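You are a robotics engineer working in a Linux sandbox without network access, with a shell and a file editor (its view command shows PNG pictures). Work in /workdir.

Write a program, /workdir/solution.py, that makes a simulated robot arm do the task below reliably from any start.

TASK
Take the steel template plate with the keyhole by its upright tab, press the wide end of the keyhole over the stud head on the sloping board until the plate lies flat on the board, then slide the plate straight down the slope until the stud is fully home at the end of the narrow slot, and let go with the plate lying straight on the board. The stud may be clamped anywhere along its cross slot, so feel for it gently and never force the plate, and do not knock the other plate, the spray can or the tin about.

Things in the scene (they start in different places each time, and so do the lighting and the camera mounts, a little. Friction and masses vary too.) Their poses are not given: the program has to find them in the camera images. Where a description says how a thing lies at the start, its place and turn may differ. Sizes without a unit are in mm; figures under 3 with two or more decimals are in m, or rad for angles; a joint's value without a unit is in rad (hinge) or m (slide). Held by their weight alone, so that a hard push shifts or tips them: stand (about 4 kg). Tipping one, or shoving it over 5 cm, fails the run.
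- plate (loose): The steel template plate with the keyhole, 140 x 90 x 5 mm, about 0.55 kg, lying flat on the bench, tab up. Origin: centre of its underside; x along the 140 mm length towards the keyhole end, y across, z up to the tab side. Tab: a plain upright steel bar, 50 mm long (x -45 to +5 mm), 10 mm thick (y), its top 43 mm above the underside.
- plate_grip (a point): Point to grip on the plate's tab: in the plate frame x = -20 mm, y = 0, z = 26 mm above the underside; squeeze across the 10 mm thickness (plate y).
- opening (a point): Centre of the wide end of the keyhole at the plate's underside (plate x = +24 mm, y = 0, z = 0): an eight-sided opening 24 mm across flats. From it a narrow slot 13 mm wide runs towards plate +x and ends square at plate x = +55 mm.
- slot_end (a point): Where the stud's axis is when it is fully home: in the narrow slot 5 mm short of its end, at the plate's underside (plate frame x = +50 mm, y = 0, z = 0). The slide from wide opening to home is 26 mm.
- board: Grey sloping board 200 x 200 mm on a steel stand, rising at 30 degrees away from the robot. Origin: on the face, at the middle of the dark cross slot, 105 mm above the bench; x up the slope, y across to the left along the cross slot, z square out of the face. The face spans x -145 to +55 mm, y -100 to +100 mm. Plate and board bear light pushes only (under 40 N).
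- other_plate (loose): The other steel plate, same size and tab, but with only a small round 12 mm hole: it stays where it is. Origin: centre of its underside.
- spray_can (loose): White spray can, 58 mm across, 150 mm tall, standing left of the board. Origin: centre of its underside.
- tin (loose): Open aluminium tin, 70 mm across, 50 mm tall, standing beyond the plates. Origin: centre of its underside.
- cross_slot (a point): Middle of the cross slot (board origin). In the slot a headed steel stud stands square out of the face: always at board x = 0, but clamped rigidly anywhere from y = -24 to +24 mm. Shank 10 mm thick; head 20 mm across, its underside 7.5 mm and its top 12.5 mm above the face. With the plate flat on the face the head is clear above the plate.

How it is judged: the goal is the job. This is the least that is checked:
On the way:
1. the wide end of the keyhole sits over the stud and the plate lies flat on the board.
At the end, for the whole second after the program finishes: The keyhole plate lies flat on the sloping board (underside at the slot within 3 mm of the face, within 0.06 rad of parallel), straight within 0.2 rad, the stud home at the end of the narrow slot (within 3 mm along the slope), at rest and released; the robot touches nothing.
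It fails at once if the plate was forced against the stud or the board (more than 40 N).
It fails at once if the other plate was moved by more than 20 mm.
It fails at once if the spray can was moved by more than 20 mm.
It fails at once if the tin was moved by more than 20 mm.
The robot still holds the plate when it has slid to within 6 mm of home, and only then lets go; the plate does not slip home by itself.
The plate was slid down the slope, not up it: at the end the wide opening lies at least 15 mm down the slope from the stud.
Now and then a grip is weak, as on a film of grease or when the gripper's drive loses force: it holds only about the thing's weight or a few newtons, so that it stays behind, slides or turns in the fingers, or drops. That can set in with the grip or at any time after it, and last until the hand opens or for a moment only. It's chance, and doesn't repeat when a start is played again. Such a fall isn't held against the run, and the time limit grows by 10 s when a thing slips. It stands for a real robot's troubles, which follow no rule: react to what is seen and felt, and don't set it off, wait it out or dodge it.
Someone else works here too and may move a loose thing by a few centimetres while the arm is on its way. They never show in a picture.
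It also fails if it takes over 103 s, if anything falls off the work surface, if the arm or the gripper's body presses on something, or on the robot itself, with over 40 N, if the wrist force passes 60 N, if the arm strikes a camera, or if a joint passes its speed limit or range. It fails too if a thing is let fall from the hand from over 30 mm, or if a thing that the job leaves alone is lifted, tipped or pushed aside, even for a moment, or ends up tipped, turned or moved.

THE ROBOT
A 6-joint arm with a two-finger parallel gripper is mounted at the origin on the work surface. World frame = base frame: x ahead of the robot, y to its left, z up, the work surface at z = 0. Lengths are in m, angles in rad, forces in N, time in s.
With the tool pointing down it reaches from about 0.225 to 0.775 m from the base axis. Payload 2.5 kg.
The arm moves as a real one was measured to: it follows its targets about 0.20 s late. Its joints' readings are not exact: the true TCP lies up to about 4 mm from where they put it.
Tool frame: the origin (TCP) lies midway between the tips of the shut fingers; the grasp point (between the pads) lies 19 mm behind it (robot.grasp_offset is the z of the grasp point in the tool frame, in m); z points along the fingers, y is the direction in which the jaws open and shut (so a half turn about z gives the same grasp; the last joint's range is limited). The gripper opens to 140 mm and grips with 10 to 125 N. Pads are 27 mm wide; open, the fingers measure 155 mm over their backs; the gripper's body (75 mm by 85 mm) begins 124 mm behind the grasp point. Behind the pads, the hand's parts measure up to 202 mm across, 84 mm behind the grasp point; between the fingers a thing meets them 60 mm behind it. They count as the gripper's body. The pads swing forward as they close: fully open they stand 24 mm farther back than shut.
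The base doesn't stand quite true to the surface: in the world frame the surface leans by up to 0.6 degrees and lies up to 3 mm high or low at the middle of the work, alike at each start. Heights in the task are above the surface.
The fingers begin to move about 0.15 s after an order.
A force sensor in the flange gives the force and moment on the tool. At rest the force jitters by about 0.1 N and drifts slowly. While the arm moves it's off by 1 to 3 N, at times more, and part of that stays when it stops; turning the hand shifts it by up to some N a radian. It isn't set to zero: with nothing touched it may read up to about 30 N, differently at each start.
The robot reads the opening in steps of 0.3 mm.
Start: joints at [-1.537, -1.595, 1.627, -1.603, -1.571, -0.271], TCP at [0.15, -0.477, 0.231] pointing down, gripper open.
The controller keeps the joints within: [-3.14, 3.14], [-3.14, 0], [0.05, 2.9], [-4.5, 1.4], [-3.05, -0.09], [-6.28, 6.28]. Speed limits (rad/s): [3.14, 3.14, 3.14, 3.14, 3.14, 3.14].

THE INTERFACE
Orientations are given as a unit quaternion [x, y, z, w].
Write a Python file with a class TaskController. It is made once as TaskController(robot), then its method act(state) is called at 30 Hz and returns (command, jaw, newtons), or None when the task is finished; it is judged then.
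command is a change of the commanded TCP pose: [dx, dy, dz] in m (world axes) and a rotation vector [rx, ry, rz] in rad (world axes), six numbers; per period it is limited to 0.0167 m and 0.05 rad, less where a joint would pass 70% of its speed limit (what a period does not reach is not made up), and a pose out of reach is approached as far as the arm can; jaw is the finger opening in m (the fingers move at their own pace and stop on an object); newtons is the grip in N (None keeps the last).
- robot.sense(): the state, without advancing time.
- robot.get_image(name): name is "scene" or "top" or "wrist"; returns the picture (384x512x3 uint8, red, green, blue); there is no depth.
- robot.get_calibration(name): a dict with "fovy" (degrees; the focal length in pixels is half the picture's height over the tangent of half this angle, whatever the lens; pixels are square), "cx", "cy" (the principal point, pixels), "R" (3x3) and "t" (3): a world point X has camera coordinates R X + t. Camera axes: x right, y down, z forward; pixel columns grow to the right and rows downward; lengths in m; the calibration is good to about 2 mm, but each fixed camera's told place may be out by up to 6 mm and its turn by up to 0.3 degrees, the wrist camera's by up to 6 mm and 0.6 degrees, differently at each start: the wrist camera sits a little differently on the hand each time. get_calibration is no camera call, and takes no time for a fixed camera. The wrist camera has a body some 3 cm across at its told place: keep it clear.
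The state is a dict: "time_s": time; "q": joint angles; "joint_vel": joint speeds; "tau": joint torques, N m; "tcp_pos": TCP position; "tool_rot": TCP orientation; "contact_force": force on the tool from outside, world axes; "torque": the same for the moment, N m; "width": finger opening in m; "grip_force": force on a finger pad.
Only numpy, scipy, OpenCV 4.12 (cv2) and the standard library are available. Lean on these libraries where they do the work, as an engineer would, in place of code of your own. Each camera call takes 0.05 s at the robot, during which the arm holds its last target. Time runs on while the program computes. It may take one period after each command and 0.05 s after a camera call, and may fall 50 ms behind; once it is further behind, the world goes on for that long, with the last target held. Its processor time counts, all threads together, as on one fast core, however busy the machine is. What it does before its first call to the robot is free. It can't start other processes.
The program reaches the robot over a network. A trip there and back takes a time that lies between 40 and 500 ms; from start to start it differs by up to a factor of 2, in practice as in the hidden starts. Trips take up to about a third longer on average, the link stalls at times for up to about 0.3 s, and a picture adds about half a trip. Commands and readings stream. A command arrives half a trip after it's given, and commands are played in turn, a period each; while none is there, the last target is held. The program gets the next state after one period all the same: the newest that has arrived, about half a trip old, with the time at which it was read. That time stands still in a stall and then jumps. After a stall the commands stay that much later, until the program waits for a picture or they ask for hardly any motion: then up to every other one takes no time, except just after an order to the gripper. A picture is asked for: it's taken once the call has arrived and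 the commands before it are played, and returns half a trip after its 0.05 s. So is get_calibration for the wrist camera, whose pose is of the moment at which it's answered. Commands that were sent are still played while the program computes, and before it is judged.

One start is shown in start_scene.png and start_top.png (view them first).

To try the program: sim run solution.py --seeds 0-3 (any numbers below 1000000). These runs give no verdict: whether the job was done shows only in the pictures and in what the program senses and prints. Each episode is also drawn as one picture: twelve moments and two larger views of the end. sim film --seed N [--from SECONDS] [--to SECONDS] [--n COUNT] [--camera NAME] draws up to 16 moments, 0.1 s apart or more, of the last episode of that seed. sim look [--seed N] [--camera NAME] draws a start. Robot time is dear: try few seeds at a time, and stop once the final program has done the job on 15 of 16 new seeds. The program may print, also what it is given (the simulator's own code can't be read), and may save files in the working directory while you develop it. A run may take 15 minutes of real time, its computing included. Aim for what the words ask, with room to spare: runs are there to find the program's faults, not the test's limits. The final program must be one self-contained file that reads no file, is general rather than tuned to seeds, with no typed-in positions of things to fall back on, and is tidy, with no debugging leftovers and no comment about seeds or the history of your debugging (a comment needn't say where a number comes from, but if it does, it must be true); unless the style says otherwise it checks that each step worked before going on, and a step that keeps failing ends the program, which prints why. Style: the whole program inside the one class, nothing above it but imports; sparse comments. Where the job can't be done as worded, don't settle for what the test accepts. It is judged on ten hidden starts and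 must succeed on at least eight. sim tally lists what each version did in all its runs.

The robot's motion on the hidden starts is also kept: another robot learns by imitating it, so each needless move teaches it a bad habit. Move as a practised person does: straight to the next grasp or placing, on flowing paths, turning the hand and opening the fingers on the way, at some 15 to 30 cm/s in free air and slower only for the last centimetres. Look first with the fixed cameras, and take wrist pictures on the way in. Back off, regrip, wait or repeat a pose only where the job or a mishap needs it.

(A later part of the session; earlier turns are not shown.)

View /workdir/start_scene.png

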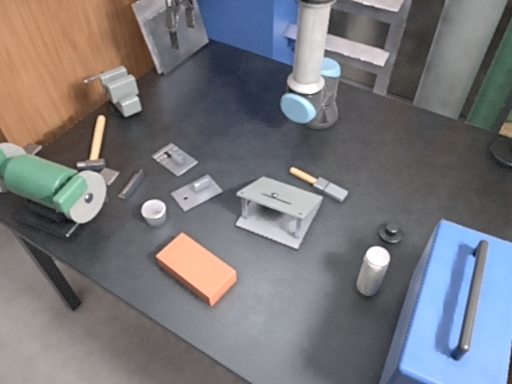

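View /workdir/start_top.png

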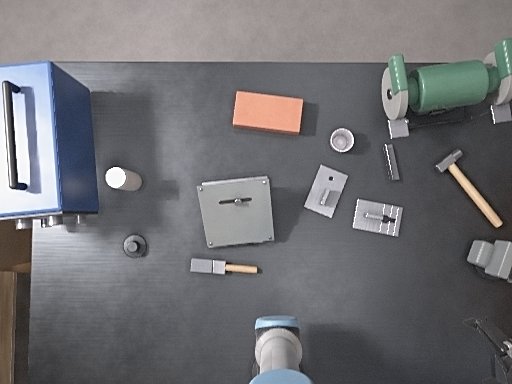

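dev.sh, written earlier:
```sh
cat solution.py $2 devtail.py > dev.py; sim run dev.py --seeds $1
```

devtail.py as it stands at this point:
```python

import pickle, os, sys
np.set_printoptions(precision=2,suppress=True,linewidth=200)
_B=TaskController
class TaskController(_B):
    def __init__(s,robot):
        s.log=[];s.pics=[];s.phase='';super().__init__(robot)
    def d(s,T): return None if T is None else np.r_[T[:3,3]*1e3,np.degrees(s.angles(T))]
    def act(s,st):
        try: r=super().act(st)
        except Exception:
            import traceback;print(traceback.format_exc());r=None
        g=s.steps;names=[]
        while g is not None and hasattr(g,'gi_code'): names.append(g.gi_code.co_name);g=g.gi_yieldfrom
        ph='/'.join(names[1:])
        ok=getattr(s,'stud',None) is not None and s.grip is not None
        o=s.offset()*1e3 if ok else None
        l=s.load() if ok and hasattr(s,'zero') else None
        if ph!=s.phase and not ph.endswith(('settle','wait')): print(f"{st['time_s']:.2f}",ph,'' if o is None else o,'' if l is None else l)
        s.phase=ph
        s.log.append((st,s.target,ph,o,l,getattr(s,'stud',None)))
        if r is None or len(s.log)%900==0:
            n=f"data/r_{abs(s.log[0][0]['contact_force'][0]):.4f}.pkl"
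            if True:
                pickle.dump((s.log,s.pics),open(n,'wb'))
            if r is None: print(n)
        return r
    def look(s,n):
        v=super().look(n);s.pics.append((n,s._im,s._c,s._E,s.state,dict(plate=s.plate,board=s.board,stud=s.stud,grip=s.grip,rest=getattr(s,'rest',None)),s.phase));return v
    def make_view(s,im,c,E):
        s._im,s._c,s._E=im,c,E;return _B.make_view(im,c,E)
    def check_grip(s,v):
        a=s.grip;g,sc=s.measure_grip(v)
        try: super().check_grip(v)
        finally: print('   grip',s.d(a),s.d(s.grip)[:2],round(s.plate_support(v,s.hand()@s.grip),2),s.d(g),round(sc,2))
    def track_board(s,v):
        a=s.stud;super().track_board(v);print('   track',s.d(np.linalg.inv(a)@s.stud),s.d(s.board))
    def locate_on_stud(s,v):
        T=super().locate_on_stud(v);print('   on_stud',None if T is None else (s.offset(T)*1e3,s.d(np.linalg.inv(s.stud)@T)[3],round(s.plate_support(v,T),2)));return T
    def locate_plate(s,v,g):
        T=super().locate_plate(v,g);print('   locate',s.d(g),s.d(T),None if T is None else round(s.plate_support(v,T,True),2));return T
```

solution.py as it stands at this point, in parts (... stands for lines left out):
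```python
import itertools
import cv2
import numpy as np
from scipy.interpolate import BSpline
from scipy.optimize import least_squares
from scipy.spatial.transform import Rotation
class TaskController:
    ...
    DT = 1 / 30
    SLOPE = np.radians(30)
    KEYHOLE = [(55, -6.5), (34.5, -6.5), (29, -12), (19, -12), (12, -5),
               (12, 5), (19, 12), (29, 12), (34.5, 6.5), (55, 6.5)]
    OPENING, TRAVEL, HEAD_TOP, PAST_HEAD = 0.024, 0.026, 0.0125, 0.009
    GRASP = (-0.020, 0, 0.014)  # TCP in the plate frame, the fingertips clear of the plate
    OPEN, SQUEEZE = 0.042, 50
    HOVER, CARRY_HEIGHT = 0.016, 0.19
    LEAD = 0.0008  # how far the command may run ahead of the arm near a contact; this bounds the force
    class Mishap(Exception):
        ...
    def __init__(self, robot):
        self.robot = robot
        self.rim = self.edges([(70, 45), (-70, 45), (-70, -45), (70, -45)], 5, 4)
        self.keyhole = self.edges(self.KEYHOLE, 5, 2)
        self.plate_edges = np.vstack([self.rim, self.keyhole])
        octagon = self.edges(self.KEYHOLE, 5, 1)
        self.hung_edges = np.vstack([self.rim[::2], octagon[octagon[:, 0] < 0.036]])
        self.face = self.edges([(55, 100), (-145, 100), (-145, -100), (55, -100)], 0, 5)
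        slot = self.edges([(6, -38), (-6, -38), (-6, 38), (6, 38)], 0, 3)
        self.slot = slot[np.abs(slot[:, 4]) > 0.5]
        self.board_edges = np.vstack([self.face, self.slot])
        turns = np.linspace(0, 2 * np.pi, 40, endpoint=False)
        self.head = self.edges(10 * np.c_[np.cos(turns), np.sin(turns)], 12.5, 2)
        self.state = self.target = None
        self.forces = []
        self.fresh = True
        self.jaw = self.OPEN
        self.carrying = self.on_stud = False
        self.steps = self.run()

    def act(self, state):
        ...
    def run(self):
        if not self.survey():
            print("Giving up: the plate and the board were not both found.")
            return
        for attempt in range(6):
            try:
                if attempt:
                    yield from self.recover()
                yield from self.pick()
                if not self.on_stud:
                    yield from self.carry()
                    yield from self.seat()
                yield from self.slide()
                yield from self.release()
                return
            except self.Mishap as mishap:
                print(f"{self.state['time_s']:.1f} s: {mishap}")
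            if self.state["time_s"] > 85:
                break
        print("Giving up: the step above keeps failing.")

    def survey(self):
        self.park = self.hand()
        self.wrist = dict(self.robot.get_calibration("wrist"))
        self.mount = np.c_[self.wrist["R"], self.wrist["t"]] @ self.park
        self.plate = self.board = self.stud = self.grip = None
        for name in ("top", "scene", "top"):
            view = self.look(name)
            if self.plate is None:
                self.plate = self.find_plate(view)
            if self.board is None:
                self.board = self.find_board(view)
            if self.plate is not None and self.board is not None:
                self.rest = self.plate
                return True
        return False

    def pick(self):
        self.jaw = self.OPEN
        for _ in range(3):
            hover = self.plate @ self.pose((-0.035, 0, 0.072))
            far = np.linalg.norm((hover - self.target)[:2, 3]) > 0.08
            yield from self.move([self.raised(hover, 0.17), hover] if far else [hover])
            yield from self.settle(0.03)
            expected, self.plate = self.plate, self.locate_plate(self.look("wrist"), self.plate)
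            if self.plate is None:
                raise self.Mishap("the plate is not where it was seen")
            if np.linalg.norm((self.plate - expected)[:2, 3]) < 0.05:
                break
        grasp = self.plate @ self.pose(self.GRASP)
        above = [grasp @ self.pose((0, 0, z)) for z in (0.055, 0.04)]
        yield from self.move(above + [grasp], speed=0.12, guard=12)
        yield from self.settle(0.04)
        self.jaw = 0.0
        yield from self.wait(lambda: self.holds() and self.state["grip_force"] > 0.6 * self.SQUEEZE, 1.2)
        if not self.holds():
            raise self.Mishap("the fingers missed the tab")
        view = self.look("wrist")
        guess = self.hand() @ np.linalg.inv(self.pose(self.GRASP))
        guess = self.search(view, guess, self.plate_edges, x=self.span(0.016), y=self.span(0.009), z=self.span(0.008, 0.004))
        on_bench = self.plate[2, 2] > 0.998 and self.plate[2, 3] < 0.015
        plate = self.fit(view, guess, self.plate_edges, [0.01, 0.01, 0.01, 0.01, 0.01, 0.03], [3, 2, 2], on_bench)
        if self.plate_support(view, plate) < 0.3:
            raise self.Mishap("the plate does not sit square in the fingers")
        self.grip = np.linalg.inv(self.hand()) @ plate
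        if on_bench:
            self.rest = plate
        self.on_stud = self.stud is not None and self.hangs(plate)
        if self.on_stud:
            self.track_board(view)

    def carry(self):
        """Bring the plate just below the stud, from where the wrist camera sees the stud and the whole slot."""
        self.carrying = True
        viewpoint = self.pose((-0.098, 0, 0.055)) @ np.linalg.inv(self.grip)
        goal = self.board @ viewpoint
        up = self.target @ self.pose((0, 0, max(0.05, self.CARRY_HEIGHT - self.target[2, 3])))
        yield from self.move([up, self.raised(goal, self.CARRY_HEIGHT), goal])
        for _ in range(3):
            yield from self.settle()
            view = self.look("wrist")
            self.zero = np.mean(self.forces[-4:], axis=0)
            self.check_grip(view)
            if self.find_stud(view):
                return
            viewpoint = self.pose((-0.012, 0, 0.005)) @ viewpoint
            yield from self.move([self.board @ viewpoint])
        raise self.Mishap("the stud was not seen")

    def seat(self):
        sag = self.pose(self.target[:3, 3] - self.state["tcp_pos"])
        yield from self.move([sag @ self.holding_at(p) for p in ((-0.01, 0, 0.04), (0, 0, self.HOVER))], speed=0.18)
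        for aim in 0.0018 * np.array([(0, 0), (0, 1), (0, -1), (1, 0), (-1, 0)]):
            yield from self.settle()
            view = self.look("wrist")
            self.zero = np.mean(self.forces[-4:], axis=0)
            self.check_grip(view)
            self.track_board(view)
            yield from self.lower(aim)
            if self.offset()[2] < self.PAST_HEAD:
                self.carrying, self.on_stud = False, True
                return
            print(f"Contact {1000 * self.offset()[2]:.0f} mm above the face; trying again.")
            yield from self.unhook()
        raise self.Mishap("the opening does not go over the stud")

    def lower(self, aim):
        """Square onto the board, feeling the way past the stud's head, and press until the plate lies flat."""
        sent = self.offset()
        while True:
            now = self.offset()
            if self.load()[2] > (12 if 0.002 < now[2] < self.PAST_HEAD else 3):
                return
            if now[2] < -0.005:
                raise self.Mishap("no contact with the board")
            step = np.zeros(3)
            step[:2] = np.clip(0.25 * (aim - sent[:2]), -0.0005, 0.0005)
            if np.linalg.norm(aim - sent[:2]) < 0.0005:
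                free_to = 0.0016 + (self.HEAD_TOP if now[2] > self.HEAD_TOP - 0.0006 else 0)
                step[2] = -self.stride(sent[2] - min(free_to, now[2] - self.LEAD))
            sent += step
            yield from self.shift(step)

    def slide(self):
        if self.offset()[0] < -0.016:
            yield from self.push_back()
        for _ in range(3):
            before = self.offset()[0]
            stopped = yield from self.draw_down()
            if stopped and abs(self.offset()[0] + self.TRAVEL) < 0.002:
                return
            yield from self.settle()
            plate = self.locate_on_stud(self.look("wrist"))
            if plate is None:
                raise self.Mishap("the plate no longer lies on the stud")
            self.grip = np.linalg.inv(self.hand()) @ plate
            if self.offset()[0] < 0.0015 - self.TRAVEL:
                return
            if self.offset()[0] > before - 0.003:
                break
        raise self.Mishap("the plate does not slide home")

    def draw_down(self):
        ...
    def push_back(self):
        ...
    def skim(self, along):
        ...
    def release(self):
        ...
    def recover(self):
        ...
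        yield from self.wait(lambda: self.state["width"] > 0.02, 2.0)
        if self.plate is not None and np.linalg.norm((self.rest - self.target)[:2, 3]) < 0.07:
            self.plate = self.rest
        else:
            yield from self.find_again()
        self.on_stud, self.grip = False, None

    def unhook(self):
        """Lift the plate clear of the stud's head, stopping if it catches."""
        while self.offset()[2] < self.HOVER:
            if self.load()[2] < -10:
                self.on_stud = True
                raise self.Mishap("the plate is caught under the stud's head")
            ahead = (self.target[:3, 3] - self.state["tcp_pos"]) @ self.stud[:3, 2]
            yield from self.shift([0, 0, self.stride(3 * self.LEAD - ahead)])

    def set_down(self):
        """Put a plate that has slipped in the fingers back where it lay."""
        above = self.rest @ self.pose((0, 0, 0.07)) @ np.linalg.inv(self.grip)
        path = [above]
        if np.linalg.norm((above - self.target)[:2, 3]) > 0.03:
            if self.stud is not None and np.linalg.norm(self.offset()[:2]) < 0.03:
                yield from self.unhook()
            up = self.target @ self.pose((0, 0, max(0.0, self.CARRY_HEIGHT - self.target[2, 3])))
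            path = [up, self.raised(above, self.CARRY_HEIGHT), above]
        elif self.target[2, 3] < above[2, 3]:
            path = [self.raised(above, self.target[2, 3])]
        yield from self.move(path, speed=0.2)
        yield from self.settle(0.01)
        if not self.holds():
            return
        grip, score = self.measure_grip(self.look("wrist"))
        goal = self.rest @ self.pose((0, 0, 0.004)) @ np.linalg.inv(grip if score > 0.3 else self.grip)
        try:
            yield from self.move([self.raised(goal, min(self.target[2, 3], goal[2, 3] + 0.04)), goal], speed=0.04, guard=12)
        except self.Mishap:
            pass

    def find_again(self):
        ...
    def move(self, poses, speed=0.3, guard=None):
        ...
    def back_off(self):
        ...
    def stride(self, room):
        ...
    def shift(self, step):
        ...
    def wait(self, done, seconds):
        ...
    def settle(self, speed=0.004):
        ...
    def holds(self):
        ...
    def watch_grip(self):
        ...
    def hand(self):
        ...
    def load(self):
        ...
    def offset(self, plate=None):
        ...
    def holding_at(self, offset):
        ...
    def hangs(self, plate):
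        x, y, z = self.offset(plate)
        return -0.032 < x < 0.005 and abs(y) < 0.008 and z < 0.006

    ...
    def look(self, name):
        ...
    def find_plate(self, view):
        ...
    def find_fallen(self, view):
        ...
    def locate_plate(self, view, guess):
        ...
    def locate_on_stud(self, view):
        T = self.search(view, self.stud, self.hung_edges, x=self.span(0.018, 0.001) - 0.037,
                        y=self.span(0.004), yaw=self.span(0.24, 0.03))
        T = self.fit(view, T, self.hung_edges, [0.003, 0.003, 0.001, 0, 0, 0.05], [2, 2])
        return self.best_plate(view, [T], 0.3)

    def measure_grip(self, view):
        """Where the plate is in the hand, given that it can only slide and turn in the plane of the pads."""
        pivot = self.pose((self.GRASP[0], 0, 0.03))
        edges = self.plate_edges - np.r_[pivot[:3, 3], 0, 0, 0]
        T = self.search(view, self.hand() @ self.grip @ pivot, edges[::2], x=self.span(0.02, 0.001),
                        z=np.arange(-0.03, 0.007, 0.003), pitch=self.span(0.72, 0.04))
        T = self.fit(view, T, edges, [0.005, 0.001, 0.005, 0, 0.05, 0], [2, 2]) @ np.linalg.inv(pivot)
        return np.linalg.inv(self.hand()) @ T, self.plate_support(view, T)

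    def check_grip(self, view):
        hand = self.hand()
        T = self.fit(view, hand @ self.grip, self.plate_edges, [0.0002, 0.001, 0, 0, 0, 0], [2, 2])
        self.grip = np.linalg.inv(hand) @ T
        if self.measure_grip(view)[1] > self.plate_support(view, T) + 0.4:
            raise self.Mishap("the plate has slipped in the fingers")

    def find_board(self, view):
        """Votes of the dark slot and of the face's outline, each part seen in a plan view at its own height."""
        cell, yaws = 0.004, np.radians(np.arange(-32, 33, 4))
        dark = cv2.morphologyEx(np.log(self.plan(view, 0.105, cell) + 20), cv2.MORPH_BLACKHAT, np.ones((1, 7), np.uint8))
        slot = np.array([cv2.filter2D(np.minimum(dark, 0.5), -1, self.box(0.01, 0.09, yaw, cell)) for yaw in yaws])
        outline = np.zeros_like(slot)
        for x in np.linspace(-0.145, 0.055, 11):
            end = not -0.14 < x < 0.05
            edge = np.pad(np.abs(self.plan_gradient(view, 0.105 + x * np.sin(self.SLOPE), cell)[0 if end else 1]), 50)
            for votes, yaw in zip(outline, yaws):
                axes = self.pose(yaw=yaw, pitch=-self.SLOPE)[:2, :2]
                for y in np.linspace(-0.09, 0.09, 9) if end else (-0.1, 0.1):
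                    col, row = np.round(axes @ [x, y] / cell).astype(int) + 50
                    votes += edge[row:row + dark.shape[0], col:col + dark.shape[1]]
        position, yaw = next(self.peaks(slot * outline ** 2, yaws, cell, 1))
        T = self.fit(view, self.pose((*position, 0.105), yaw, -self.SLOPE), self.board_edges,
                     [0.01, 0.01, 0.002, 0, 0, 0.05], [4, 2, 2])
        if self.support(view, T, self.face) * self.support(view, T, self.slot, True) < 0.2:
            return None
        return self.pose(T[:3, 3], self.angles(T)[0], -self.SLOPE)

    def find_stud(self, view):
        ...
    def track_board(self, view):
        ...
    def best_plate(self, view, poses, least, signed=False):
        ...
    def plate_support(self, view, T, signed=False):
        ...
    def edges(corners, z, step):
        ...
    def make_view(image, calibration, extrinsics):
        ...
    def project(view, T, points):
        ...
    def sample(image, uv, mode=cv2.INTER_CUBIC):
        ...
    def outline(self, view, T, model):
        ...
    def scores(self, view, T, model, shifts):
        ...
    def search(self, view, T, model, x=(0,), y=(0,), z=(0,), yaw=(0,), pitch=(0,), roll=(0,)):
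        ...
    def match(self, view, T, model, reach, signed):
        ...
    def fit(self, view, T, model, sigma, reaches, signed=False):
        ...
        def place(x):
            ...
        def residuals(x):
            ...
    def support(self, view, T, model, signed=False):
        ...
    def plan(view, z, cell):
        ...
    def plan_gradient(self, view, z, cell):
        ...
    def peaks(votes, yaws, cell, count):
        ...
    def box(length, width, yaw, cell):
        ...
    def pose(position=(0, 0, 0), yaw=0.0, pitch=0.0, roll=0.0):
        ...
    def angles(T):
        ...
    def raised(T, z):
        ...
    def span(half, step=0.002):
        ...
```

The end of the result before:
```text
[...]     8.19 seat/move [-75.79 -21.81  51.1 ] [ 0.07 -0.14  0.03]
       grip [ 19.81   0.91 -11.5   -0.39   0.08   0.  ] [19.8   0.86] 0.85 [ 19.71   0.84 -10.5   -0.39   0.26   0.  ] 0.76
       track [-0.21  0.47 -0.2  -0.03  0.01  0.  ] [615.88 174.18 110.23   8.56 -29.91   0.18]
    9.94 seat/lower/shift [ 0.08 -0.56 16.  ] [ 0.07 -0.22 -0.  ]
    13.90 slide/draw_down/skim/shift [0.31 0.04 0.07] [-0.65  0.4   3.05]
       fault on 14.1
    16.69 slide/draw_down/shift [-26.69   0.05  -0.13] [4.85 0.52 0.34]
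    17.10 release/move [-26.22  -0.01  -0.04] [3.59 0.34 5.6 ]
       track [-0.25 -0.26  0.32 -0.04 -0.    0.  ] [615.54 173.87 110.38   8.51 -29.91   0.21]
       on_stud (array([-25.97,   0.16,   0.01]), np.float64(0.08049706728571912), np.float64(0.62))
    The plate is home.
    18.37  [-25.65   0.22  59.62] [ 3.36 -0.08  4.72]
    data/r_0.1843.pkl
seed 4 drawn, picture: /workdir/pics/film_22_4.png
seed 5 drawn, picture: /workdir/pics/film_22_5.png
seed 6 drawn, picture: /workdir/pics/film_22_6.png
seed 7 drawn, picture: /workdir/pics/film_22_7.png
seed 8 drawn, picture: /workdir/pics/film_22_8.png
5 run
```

```bash
cd /workdir; cat > t5.py <<'E'
import pickle,glob,time,cv2,numpy as np
from solution import *
np.set_printoptions(precision=1,suppress=True,linewidth=250)
V=TaskController(None)
log,pics=pickle.load(open('data/r_0.7872.pkl','rb'));out=[]
for k in (-3,-2):
    n,im,c,E,st,o,ph=pics[k];V.state=st;v=V.make_view(im,c,E);v['last_row']=V.project(v,V.hand(),np.zeros((1,3)))[0,1]
    B=pics[k+1][5]['board'];e,nn,off,w,seen=V.match(v,B,V.face,2,False);print(off[seen],w[seen])
    a=cv2.resize(im[...,::-1],None,fx=3.5,fy=3.5,interpolation=cv2.INTER_CUBIC)
    for u in V.project(v,B,V.face[::3,:3]): cv2.circle(a,tuple((u*3.5+1.25).round().astype(int)),1,(0,0,255),-1)
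    out.append(a[:850,380:1360])
cv2.imwrite('m.png',np.hstack(out))
E
python3 t5.py
sed 's/FAULTS/{"5.3633":("seat\/move",10,.0097,9999),"2.0158":("lower",10,.0097,9999),"1.2239":("lower",10,.0100,4),"0.1843":("skim",25,.014,9999)}/' fault.py > f1.py; sh dev.sh 4,6,7,8 f1.py
```

View /workdir/m.png

```text
[-0.5 -0.3 -0.5 -0.5 -0.1 -0.5 -0.7 -0.4  0.9 -1.1  1.2  0.7  0.1  0.1  0.1  0.   0.1  0.2  0.   0.   0.2  0.1  0.   0.1  0.1 -0.1  0.1  0.1 -0.   0.1 -0.  -0.2  0.1 -0.  -0.   0.2  0.6  1.6 -0.7  0.  -0.1  0.  -0.   0.  -0.1  0.   0.  -0.1 -0.1
  0.  -0.1 -0.   0.   0.1 -0.  -0.  -0.1 -0.1  0.1  0.  -0.   0.1 -0.  -0.   0.1 -0.   0.   0.  -0.  -0.1 -0.2 -0.3  0.   0.1  0.   0.2  0.1 -0.  -0.  -0.   0.1  0.   0.1  0.1  0.2  0.3  0.1  0.3  0.3  0.2  0.4  0.3  0.3  0.3  0.3  0.3  0.2 -0.3
 -0.3 -0.2 -0.2 -0.2 -0.2 -0.1 -0.1 -0.1 -0.   0.   0.1  0.2  0.2 -0.4 -0.1 -0.1 -0.1 -0.   0.   0.2] [1.  1.  1.  1.  1.  1.  1.  0.7 0.5 0.1 0.2 0.5 1.  1.  1.  1.  1.  1.  1.  1.  1.  1.  1.  1.  1.  1.  1.  1.  1.  1.  1.  1.  1.  1.  1.  1.  0.  0.  0.8 1.  1.  1.  1.  1.  1.  1.  1.  1.  1.  1.  1.  1.  1.  1.  1.  1.  1.  1.  1.  1.  1.  1.
 1.  1.  1.  1.  1.  1.  1.  1.  1.  1.  1.  1.  1.  1.  1.  1.  1.  1.  1.  1.  1.  1.  1.  1.  1.  1.  1.  1.  1.  1.  1.  1.  1.  1.  1.  1.  1.  1.  1.  1.  1.  1.  1.  1.  1.  1.  1.  1.  1.  1.  1.  1.  1.  1.  1.  1. ]
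[-0.  -0.  -0.   0.1 -0.   0.3  0.1  0.3 -0.   0.2 -0.   0.1 -0.   0.1 -0.   0.  -0.1 -0.2 -0.2 -0.  -0.1 -0.1  0.4  0.4  0.4  0.1 -0.2 -0.   0.2 -0.2  0.3  0.1  0.   0.2 -0.1 -0.   0.  -0.  -0.   0.  -0.4 -0.3 -0.5 -0.1 -0.1 -0.1 -0.1 -0.1 -0.1
 -0.1 -0.   0.   0.   0.1  0.1  0.2  0.2  0.  -0.4 -0.3 -0.3 -0.1 -0.   0.1  0.2  0.1  0.2  0.2 -0.2 -0.1 -0.1  0.   0.1 -0.2 -0.2 -0.2 -0.2 -0.   1.7  1.5  1.4  1.3  1.4  1.1] [1. 1. 1. 1. 1. 1. 1. 1. 1. 1. 1. 1. 1. 1. 1. 1. 1. 1. 1. 1. 1. 1. 1. 1. 1. 1. 1. 1. 1. 1. 1. 1. 1. 1. 1. 1. 1. 1. 1. 1. 1. 1. 1. 1. 1. 1. 1. 1. 1. 1. 1. 1. 1. 1. 1. 1. 1. 1. 1. 1. 1. 1. 1. 1. 1. 1. 1. 1. 1. 1. 1. 1. 1. 1. 1. 1. 1. 1. 1. 1. 1. 1. 1.
 1.]
seed 4: ran (33.52 s, 0.61 s of it while the program computed)
  peaks (forces smoothed over 0.04 s; joint_speed as a share of its limit): {'wrist_N': 7.47, 'joint_speed': 0.35}
  printed:
    FAULT ('seat/move', 10, 0.0097, 9999)
    0.00 pick/move  
       locate [ 454.01 -183.83   -0.76   14.3     0.      0.  ] [ 463.09 -185.2    -0.22   14.85    0.      0.  ] 0.97
    3.08 pick/move  
    5.03 carry/move  
       grip [ 19.81  -0.43 -14.71   0.21   0.01  -0.01] [19.83 -0.17] 0.68 [ 19.78  -0.15 -12.59   0.21   5.23  -0.01] 0.68
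    8.38 seat/move [-81.45  -7.53  56.11] [ 0.18 -0.17 -0.04]
       fault on 9.0333
       grip [ 19.83  -0.17 -14.71   0.21   0.01  -0.01] [19.65 -0.43] 0.36 [ 15.58  -0.51 -16.41   0.21   3.43  -0.01] 0.98
    10.2 s: the plate has slipped in the fingers
    10.07 recover/set_down/move [ 0.04  0.05 16.28] [0.12 0.16 0.11]
    14.11 recover/set_down/move [ -30.23 -488.88  -25.09] [ 3.48  0.76 -7.97]
    16.73 pick/move  
       locate [ 463.19 -185.76   -0.65   15.07   -0.01   -0.03] [ 461.16 -184.88   -0.11   15.15   -0.01   -0.03] 0.98
    17.80 pick/move  
    19.49 carry/move [ -65.41 -488.76  -85.08] [8.23 2.41 5.33]
       grip [ 20.66  -0.41 -14.71   0.19   0.01  -0.01] [20.66 -0.16] 0.78 [ 20.66  -0.15 -12.45   0.19   5.07  -0.01] 0.85
    22.85 seat/move [-74.92  -4.79  54.3 ] [0.05 0.02 0.06]
       grip [ 20.66  -0.16 -14.71   0.19   0.01  -0.01] [20.61 -0.41] 0.96 [ 20.51  -0.42 -13.61   0.19   1.81  -0.01] 0.95
       track [ 0.43 -0.76  0.03  0.04 -0.01  0.  ] [576.37 295.38 106.69  -9.03 -29.66   0.33]
    24.48 seat/lower/shift [-0.63  0.56 15.8 ] [ 0.04 -0.05 -0.11]
    27.73 slide/draw_down/skim/shift [0.16 0.08 0.37] [-0.19 -0.1   3.18]
    30.50 slide/draw_down/shift [-26.89   0.09   0.16] [4.64 0.69 0.21]
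    30.83 release/move [-26.55   0.13   0.16] [3.24 0.24 4.65]
       track [-0.5   0.38  0.35  0.   -0.    0.01] [575.83 295.84 106.75  -9.03 -29.66   0.33]
       on_stud (array([-26.08,  -0.13,  -0.03]), np.float64(0.1650393022538301), np.float64(0.49))
    The plate is home.
    31.94  [-25.49  -0.14  59.81] [ 3.11 -0.54  5.09]
    data/r_5.3633.pkl
seed 6: ran (19.83 s, 0.4 s of it while the program computed)
  peaks (forces smoothed over 0.04 s; joint_speed as a share of its limit): {'wrist_N': 7.32, 'joint_speed': 0.26}
  printed:
    FAULT ('lower', 10, 0.0097, 9999)
    0.00 pick/move  
       locate [ 459.31 -295.8     0.64  -56.68    0.      0.  ] [ 461.09 -293.94    3.93  -56.62    0.      0.  ] 0.7
    2.98 pick/move  
    4.83 carry/move  
       grip [ 20.1   -2.31 -10.1    0.09   0.05   0.14] [20.09 -2.12] 1.0 [20.06 -2.13 -9.63  0.09  0.65  0.14] 1.0
    8.45 seat/move [-79.75 -25.71  48.16] [0.15 0.03 0.15]
       grip [ 20.09  -2.12 -10.1    0.09   0.05   0.14] [20.11 -2.23] 0.98 [20.1  -2.22 -9.69  0.09  0.42  0.14] 0.98
       track [ 0.2  -0.59 -0.06  0.02 -0.01 -0.  ] [582.05 267.22 113.44  -1.65 -29.68   0.36]
    10.22 seat/lower/shift [-0.29  0.52 15.86] [ 0.09 -0.17 -0.04]
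       fault on 10.9
    14.10 slide/draw_down/skim/shift [0.27 0.1  1.6 ] [-0.9  -0.89  3.03]
    16.57 slide/draw_down/shift [-25.48   0.06   1.08] [ 4.28 -0.06 -0.35]
    16.93 release/move [-25.2    0.07   1.18] [ 3.25 -0.18  4.52]
       track [-0.49  0.38  0.34 -0.01 -0.01 -0.  ] [581.46 267.61 113.5   -1.66 -29.68   0.36]
       on_stud (array([-26.24,   0.13,  -0.04]), np.float64(-0.2643082361075268), np.float64(0.66))
    The plate is home.
    18.23  [-24.25  -0.11  60.87] [2.93 0.16 4.82]
    data/r_2.0158.pkl
seed 7: ran (36.34 s, 0.66 s of it while the program computed)
  peaks (forces smoothed over 0.04 s; joint_speed as a share of its limit): {'wrist_N': 44.08, 'joint_speed': 0.33}
  printed:
    FAULT ('lower', 10, 0.01, 4)
    0.00 pick/move  
       locate [ 533.47 -306.91   -0.26   12.91    0.      0.  ] [ 534.99 -305.12    2.05   12.97    0.      0.  ] 0.72
    3.31 pick/move  
    5.25 carry/move  
       grip [ 20.19   0.83 -11.13   0.18   0.06   0.14] [20.22  0.89] 0.94 [ 20.26   0.9  -11.37   0.18   0.41   0.14] 0.94
    8.57 seat/move [-79.36   4.8   50.19] [ 0.02 -0.05  0.14]
       grip [ 20.22   0.89 -11.13   0.18   0.06   0.14] [20.17  0.77] 0.82 [ 20.11   0.76 -10.74   0.18   0.36   0.14] 0.76
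       track [ 0.22 -0.67  0.12  0.06 -0.   -0.  ] [548.3  114.88 110.52  -5.17 -29.57  -0.06]
    10.37 seat/lower/shift [-0.34  0.57 15.75] [ 0.01 -0.12  0.17]
       fault on 11.05
    Contact 14 mm above the face; trying again.
    11.63 seat/unhook/shift [ 0.86  0.07 14.1 ] [-0.33 -0.66  7.18]
       grip [ 20.17   0.77 -11.13   0.18   0.06   0.14] [20.17  0.96] 0.13 [ 13.71   1.   -24.91   0.18   0.05   0.14] 0.8
    13.0 s: the plate has slipped in the fingers
    12.72 recover/set_down/move [-0.5   0.14 17.42] [ 0.27 -0.07 -1.09]
    16.60 recover/set_down/move [  23.39 -401.49  -54.91] [-1.29 -0.76  5.67]
    19.02 pick/move  
       locate [ 535.12 -304.44    5.18   13.14    0.04    0.11] [ 534.3  -303.82    2.7    13.1     0.04    0.11] 0.73
    19.84 pick/move  
    21.79 carry/move [ -10.96 -400.24 -115.07] [ 2.77 -2.   11.64]
       grip [ 20.57   0.75 -11.56   0.19   0.03   0.09] [20.58  0.84] 0.97 [ 20.6    0.84 -11.84   0.19  -0.06   0.09] 0.97
    25.10 seat/move [-52.25  24.87  41.73] [0.04 0.05 0.25]
       grip [ 20.58   0.84 -11.56   0.19   0.03   0.09] [20.54  0.73] 0.87 [ 20.5    0.73 -11.52   0.19   0.11   0.09] 0.89
       track [ 0.15 -0.6   0.02  0.11 -0.01 -0.01] [521.36 102.14 110.69  -4.43 -29.58  -0.32]
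    26.73 seat/lower/shift [-0.26  0.54 15.87] [-0.2   0.15 -0.13]
    30.19 slide/draw_down/skim/shift [0.18 0.01 1.01] [-0.85  0.06  3.24]
    33.06 slide/draw_down/shift [-26.72   0.03   0.76] [4.81 0.59 0.66]
    33.50 release/move [-26.32  -0.02   0.69] [2.69 0.28 4.12]
       track [-0.56  0.18  0.37 -0.1  -0.    0.01] [520.73 102.37 110.74  -4.54 -29.58  -0.26]
       on_stud (array([-25.99,   0.07,  -0.06]), np.float64(-0.1160146135664385), np.float64(0.6))
    The plate is home.
    34.66  [-25.46  -0.14  60.27] [1.79 0.05 4.31]
    data/r_1.2239.pkl
seed 8: ran (27.91 s, 0.41 s of it while the program computed)
  peaks (forces smoothed over 0.04 s; joint_speed as a share of its limit): {'wrist_N': 9.89, 'joint_speed': 0.35}; upsets: ['plate was moved 16 mm at 2.7 s']
  printed:
    FAULT ('skim', 25, 0.014, 9999)
    0.00 pick/move  
       locate [ 471.14 -100.83    0.22  -30.63    0.      0.  ] [481.51 -83.56   2.45 -30.71   0.     0.  ] 0.67
    3.44 pick/move  
    5.42 carry/move  
       grip [ 19.85   0.8  -11.55  -0.39   0.07   0.  ] [19.81  0.91] 0.98 [ 19.74   0.9  -10.9   -0.39   0.25   0.  ] 0.98
    8.21 seat/move [-75.76 -21.86  51.1 ] [0.04 0.01 0.06]
       grip [ 19.81   0.91 -11.55  -0.39   0.07   0.  ] [19.81  0.86] 0.87 [ 19.71   0.84 -10.49  -0.39   0.27   0.  ] 0.78
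       track [-0.2   0.49 -0.25 -0.05  0.    0.  ] [615.88 174.21 110.21   8.52 -29.93   0.17]
    9.95 seat/lower/shift [ 0.08 -0.58 16.05] [-0.03 -0.13  0.16]
    13.91 slide/draw_down/skim/shift [0.31 0.02 0.06] [-0.4   0.01  3.33]
       fault on 14.75
    15.2 s: the tab slipped out of the fingers
    15.57 recover/find_again/move [-18.39  -0.03   0.13] [3.31 0.31 5.16]
       on_stud (array([-26.79,  -0.48,   0.57]), np.float64(0.025207725862045657), np.float64(0.66))
    16.64 pick/move  
       on_stud (array([-27.14,  -0.54,   0.47]), np.float64(0.14427003317623635), np.float64(0.64))
       locate [569.5  184.68  85.41   8.55 -29.93   0.16] [569.27 184.53  85.15   8.69 -29.94   0.09] 0.64
    17.48 pick/move  
       track [-0.41 -0.06 -0.04  0.01  0.    0.01] [615.56 174.11 109.97   8.53 -29.93   0.18]
    19.43 slide/push_back/skim/shift [-26.25   0.34   1.35] [ 1.88 -0.25  9.99]
    22.12 slide/draw_down/skim/shift [-3.14  0.44  1.17] [-1.35 -0.51  4.65]
    24.58 slide/draw_down/shift [-25.98   0.42   1.28] [ 4.34 -0.05  0.06]
    24.97 release/move [-25.49   0.4    1.36] [ 3.6  -0.09  5.39]
       track [ 0.27 -0.22  0.34 -0.02  0.    0.  ] [615.66 173.89 110.39   8.51 -29.93   0.19]
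       on_stud (array([-25.97,   0.28,   0.12]), np.float64(-0.21091956668314138), np.float64(0.65))
    The plate is home.
    26.25  [-25.16   0.6   61.12] [ 3.04 -0.07  5.05]
    data/r_0.1843.pkl
seed 4 drawn, picture: /workdir/pics/film_26_4.png
seed 6 drawn, picture: /workdir/pics/film_26_6.png
seed 7 drawn, picture: /workdir/pics/film_26_7.png
seed 8 drawn, picture: /workdir/pics/film_26_8.png
4 run
```

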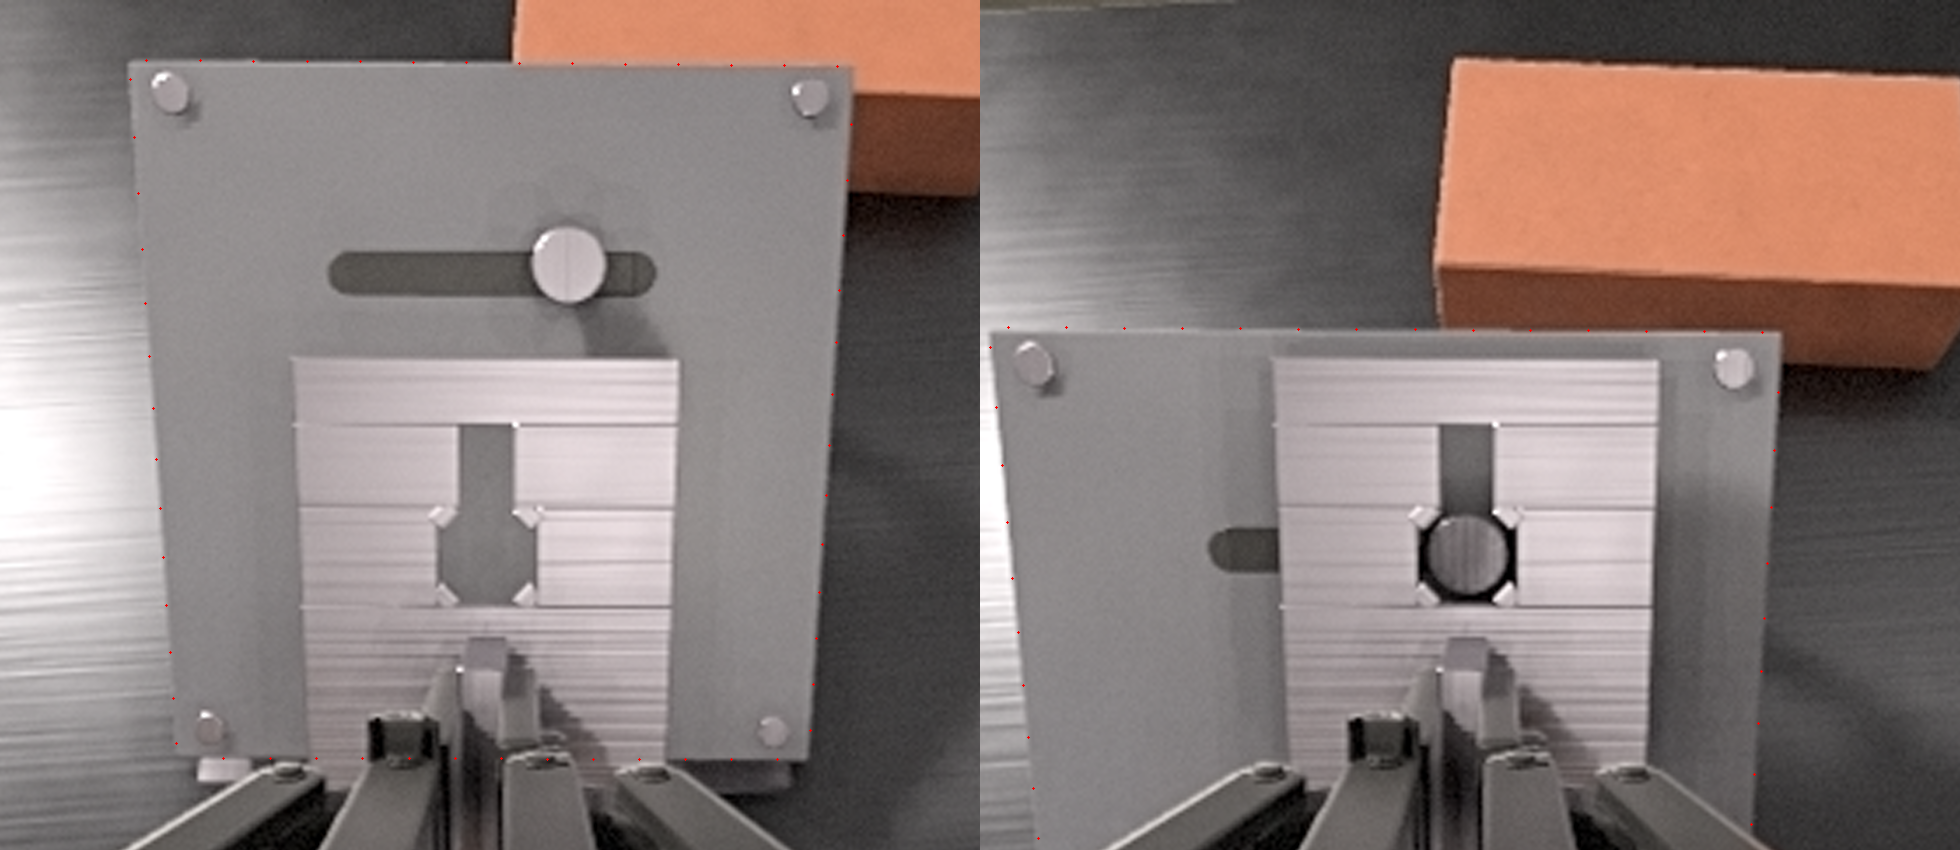

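```bash
cd /workdir; python3 - <<'E'
s=open('solution.py').read()
def rep(a,b):
    global s
    assert a in s,a
    s=s.replace(a,b)
def block(a,b,t):
    global s
    i=s.index('    def '+a); j=s.index(b,i); s=s[:i]+t+s[j:]
block('seat','    def lower','''    def seat(self):
        sag = self.pose(self.target[:3, 3] - self.state["tcp_pos"])
        yield from self.move([sag @ self.holding_at(p) for p in ((-0.01, 0, 0.04), (0, 0, self.HOVER))], speed=0.18)
        for attempt, aim in enumerate(0.0018 * np.array([(0, 0), (0, 1), (0, -1), (1, 0), (-1, 0)])):
            yield from self.settle()
            view = self.look("wrist")
            self.track_board(view)
            if self.has_slipped(view):
                if not self.hangs(self.hand() @ self.grip):
                    raise self.Mishap("the plate has slipped in the fingers")
                aim = self.offset()[:2]
            elif attempt:
                yield from self.unhook(self.HOVER)
            else:
                self.zero = np.mean(self.forces[-4:], axis=0)
            yield from self.lower(aim)
            if self.offset()[2] < self.PAST_HEAD:
                self.carrying, self.on_stud = False, True
                return
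            print(f"Contact {1000 * self.offset()[2]:.0f} mm above the face; looking again.")
        raise self.Mishap("the opening does not go over the stud")

''')
rep("step[2] = -self.stride(sent[2] - min(free_to, now[2] - self.LEAD))","step[2] = -self.stride(sent[2] - np.clip(free_to, now[2] - 2.5 * self.LEAD, now[2] - self.LEAD))")
rep("            self.check_grip(view)\n            if self.find_stud","            if self.has_slipped(view):\n                raise self.Mishap(\"the plate has slipped in the fingers\")\n            if self.find_stud")
block('check_grip','    def find_board','''    def has_slipped(self, view):
        """Bring the plate's place in the hand up to date; True if it has changed by more than the pads' play."""
        T = self.fit(view, self.hand() @ self.grip, self.plate_edges, [0.0002, 0.001, 0, 0, 0, 0], [2, 2])
        support = self.plate_support(view, T)
        grip, score = self.measure_grip(view)
        slipped = support < max(0.2, score - 0.3)
        self.grip = grip if slipped and score > 0.4 else np.linalg.inv(self.hand()) @ T
        return slipped

''')
rep("self.search(view, self.hand() @ self.grip @ pivot,","self.search(view, self.hand() @ self.first_grip @ pivot,")
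rep("        self.grip = np.linalg.inv(self.hand()) @ plate\n        if on_bench","        self.grip = self.first_grip = np.linalg.inv(self.hand()) @ plate\n        if on_bench")
rep("def unhook(self):","def unhook(self, height):")
rep("while self.offset()[2] < self.HOVER:","while self.offset()[2] < height:")
rep("""< 0.03:
                yield from self.unhook()""","""< 0.04:
                yield from self.unhook(self.HOVER + 0.008)""")
rep("above = self.rest @ self.pose((0, 0, 0.07)) @ np.linalg.inv(self.grip)","above = self.rest @ self.pose((0, 0, 0.08)) @ self.pose(self.GRASP)")
rep("""        elif self.target[2, 3] < above[2, 3]:
            path = [self.raised(above, self.target[2, 3])]
""","")
rep("return -0.032 < x < 0.005 and abs(y) < 0.008 and z < 0.006","return -0.032 < x < 0.005 and abs(y) < 0.008 and z < self.PAST_HEAD - 0.002")
rep("self.best_plate(view, [T], 0.3)","self.best_plate(view, [T], 0.25)")
rep("        if self.offset()[0] < -0.016:\n            yield from self.push_back()\n","")
rep("""                if not self.on_stud:
                    yield from self.carry()
                    yield from self.seat()
""","""                if self.on_stud:
                    yield from self.push_back()
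                else:
                    yield from self.carry()
                    yield from self.seat()
""")
rep("        self.plate = self.board = self.stud = self.grip = None\n","")
rep("        self.state = self.target = None\n","""        self.state = self.target = self.yaw = self.zero = None
        self.park = self.wrist = self.mount = None
        self.plate = self.rest = self.board = self.stud = self.grip = self.first_grip = None
""")
open('solution.py','w').write(s)
d=open('devtail.py').read()
d=d.replace("def check_grip(s,v)","def has_slipped(s,v)").replace("try: super().check_grip(v)","try: return super().has_slipped(v)").replace("ok and hasattr(s,'zero')","ok and s.zero is not None")
open('devtail.py','w').write(d)
E
sed 's/FAULTS/{"5.3633":("lower",12,.0100,3),"2.0158":("carry",72,.014,10),"1.2239":("lower",10,.0100,4),"0.1843":("carry",0,.0101,9999)}/' fault.py > f1.py; sh dev.sh 4,6,7,8 f1.py | grep -v -e track
```

```text
seed 4: ran (16.89 s, 0.47 s of it while the program computed)
  peaks (forces smoothed over 0.04 s; joint_speed as a share of its limit): {'wrist_N': 7.47, 'joint_speed': 0.35}
  printed:
    FAULT ('lower', 12, 0.01, 3)
    0.00 pick/move  
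       locate [ 454.01 -183.83   -0.76   14.3     0.      0.  ] [ 463.09 -185.2    -0.22   14.85    0.      0.  ] 0.97
    3.08 pick/move  
    5.03 carry/move  
       grip [ 19.81  -0.43 -14.71   0.21   0.01  -0.01] [19.83 -0.17] 0.68 [ 19.78  -0.15 -12.59   0.21   5.23  -0.01] 0.68
    8.38 seat/move [-81.45  -7.53  56.11] [ 0.18 -0.17 -0.04]
       grip [ 19.83  -0.17 -14.71   0.21   0.01  -0.01] [19.76 -0.42] 0.9 [ 19.6   -0.45 -13.41   0.21   2.    -0.01] 0.85
    10.07 seat/lower/shift [-0.66  0.53 15.69] [ 0.07  0.13 -0.02]
       fault on 10.7417
    Contact 14 mm above the face; looking again.
       grip [ 19.76  -0.42 -14.71   0.21   0.01  -0.01] [15.11 -0.34] 0.89 [ 15.11  -0.34 -25.73   0.21   2.18  -0.01] 0.89
    11.18 slide/draw_down/skim/shift [-4.26  0.39  1.66] [-1.16 -0.41  5.82]
    13.86 slide/draw_down/shift [-26.84   0.33   1.86] [5.38 0.88 1.36]
    14.22 release/move [-26.51   0.33   1.86] [3.84 0.45 4.71]
       on_stud (array([-26.55,   0.18,   0.01]), np.float64(-0.05840735925607035), np.float64(0.62))
    The plate is home.
    15.36  [-25.69   0.    61.32] [ 3.21 -0.13  4.77]
    data/r_5.3633.pkl
seed 6: ran (28.98 s, 0.59 s of it while the program computed)
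  peaks (forces smoothed over 0.04 s; joint_speed as a share of its limit): {'wrist_N': 9.05, 'joint_speed': 0.5}
  printed:
    FAULT ('carry', 72, 0.014, 10)
    0.00 pick/move  
       locate [ 459.31 -295.8     0.64  -56.68    0.      0.  ] [ 461.11 -293.93    3.94  -56.63    0.      0.  ] 0.7
    2.94 pick/move  
    4.78 carry/move  
       fault on 7.4583
    7.8 s: the plate slipped out of the fingers
    8.12 recover/find_again/move  
    9.65 pick/move  
       locate [299.07 304.27   1.13  -5.32   0.     0.  ] [301.52 303.2    4.83  -5.42   0.     0.  ] 0.13
    11.61 pick/move  
    13.60 carry/move  
       grip [20.43 -1.98 -8.77  0.13  0.08 -0.08] [20.35 -1.95] 1.0 [20.29 -1.94 -8.47  0.13  0.67 -0.08] 1.0
    16.32 seat/move [-80.46 -25.64  48.53] [0.04 0.06 0.03]
       grip [20.35 -1.95 -8.77  0.13  0.08 -0.08] [20.35 -2.04] 0.98 [20.31 -2.03 -8.33  0.13  0.58 -0.08] 0.95
    18.22 seat/lower/shift [-0.29  0.43 15.97] [-0.14 -0.03  0.33]
    22.94 slide/draw_down/skim/shift [0.24 0.08 0.5 ] [-0.95  0.51  3.13]
    25.76 slide/draw_down/shift [-26.67   0.02   0.32] [5.55 0.48 0.93]
    26.16 release/move [-26.23   0.1    0.33] [3.2  0.02 4.53]
       on_stud (array([-26.18,  -0.04,   0.02]), np.float64(-0.04868725761216289), np.float64(0.65))
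    The plate is home.
    27.39  [-25.42  -0.34  59.91] [2.98 0.19 4.66]
    data/r_2.0158.pkl
seed 7: ran (17.37 s, 0.45 s of it while the program computed)
  peaks (forces smoothed over 0.04 s; joint_speed as a share of its limit): {'wrist_N': 12.02, 'joint_speed': 0.33}
  printed:
    FAULT ('lower', 10, 0.01, 4)
    0.00 pick/move  
       locate [ 533.47 -306.91   -0.26   12.91    0.      0.  ] [ 535.05 -305.11    2.02   12.98    0.      0.  ] 0.73
    3.30 pick/move  
    5.22 carry/move  
       grip [ 20.09   0.81 -11.     0.2    0.05   0.14] [20.12  0.87] 0.96 [ 20.16   0.89 -11.25   0.2    0.46   0.14] 0.97
    8.51 seat/move [-79.38   4.81  50.21] [-0.04  0.06  0.22]
       grip [ 20.12   0.87 -11.     0.2    0.05   0.14] [20.07  0.76] 0.87 [ 20.01   0.76 -10.76   0.2    0.28   0.14] 0.82
    10.30 seat/lower/shift [-0.33  0.58 15.71] [-0.01 -0.05  0.13]
       fault on 11.0167
    Contact 14 mm above the face; looking again.
       grip [ 20.07   0.76 -11.     0.2    0.05   0.14] [14.12  1.11] 0.87 [ 14.12   1.11 -24.9    0.2   -0.97   0.14] 0.87
    11.78 slide/draw_down/skim/shift [-5.26  0.38  1.01] [-0.18 -1.39 15.25]
    14.15 slide/draw_down/shift [-26.41   0.33   1.04] [ 4.69  0.01 -0.43]
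    14.56 release/move [-26.84   0.28   1.17] [ 2.45 -0.32  4.17]
       on_stud (array([-26.06,   0.03,  -0.25]), np.float64(-0.068719323824173), np.float64(0.63))
    The plate is home.
    15.75  [-26.26   0.27  60.61] [ 2.82 -0.24  4.33]
    data/r_1.2239.pkl
seed 8: ran (32.17 s, 0.51 s of it while the program computed)
  peaks (forces smoothed over 0.04 s; joint_speed as a share of its limit): {'wrist_N': 42.1, 'joint_speed': 0.35}; upsets: ['plate was moved 16 mm at 2.7 s']
  printed:
    FAULT ('carry', 0, 0.0101, 9999)
    0.00 pick/move  
       locate [ 471.14 -100.83    0.22  -30.63    0.      0.  ] [481.51 -83.56   2.45 -30.71   0.     0.  ] 0.67
    3.44 pick/move  
    5.42 carry/move  
       fault on 5.6917
       grip [ 19.85   0.8  -11.55  -0.39   0.07   0.  ] [19.85  0.8 ] 0.0 [ 34.38   0.7  -16.07  -0.39   4.66   0.  ] 0.0
    8.4 s: the plate has slipped in the fingers
    8.21 recover/set_down/move  
    11.26 recover/set_down/move  
    13.43 recover/set_down/move/back_off  
    13.91 pick/move  
       locate [481.97 -82.93   5.13 -31.1    0.04   0.  ] [482.46 -83.11   2.74 -31.13   0.04   0.  ] 0.77
    14.61 pick/move  
    16.56 carry/move  
       grip [ 20.28   0.81 -12.06  -0.36   0.06  -0.02] [20.32  0.92] 0.96 [ 20.29   0.91 -11.11  -0.36   0.32  -0.02] 0.95
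    19.40 seat/move [-75.59 -21.81  51.11] [-0.08  0.07  0.29]
       grip [ 20.32   0.92 -12.06  -0.36   0.06  -0.02] [20.34  0.88] 0.96 [ 20.24   0.86 -10.89  -0.36   0.19  -0.02] 0.87
    21.14 seat/lower/shift [ 0.04 -0.57 16.06] [ 0.09 -0.2  -0.17]
    26.25 slide/draw_down/skim/shift [ 0.35  0.04 -0.31] [-0.54 -0.25  4.01]
    28.95 slide/draw_down/shift [-26.55   0.02  -0.16] [4.82 0.28 0.04]
    29.35 release/move [-26.14  -0.02  -0.07] [3.65 0.07 5.08]
       on_stud (array([-25.99,  -0.05,   0.21]), np.float64(0.07709865159403262), np.float64(0.61))
    The plate is home.
    30.52  [-25.47   0.17  59.52] [3.58 0.17 4.47]
    data/r_0.1843.pkl
seed 4 drawn, picture: /workdir/pics/film_30_4.png
seed 6 drawn, picture: /workdir/pics/film_30_6.png
seed 7 drawn, picture: /workdir/pics/film_30_7.png
seed 8 drawn, picture: /workdir/pics/film_30_8.png
4 run
```

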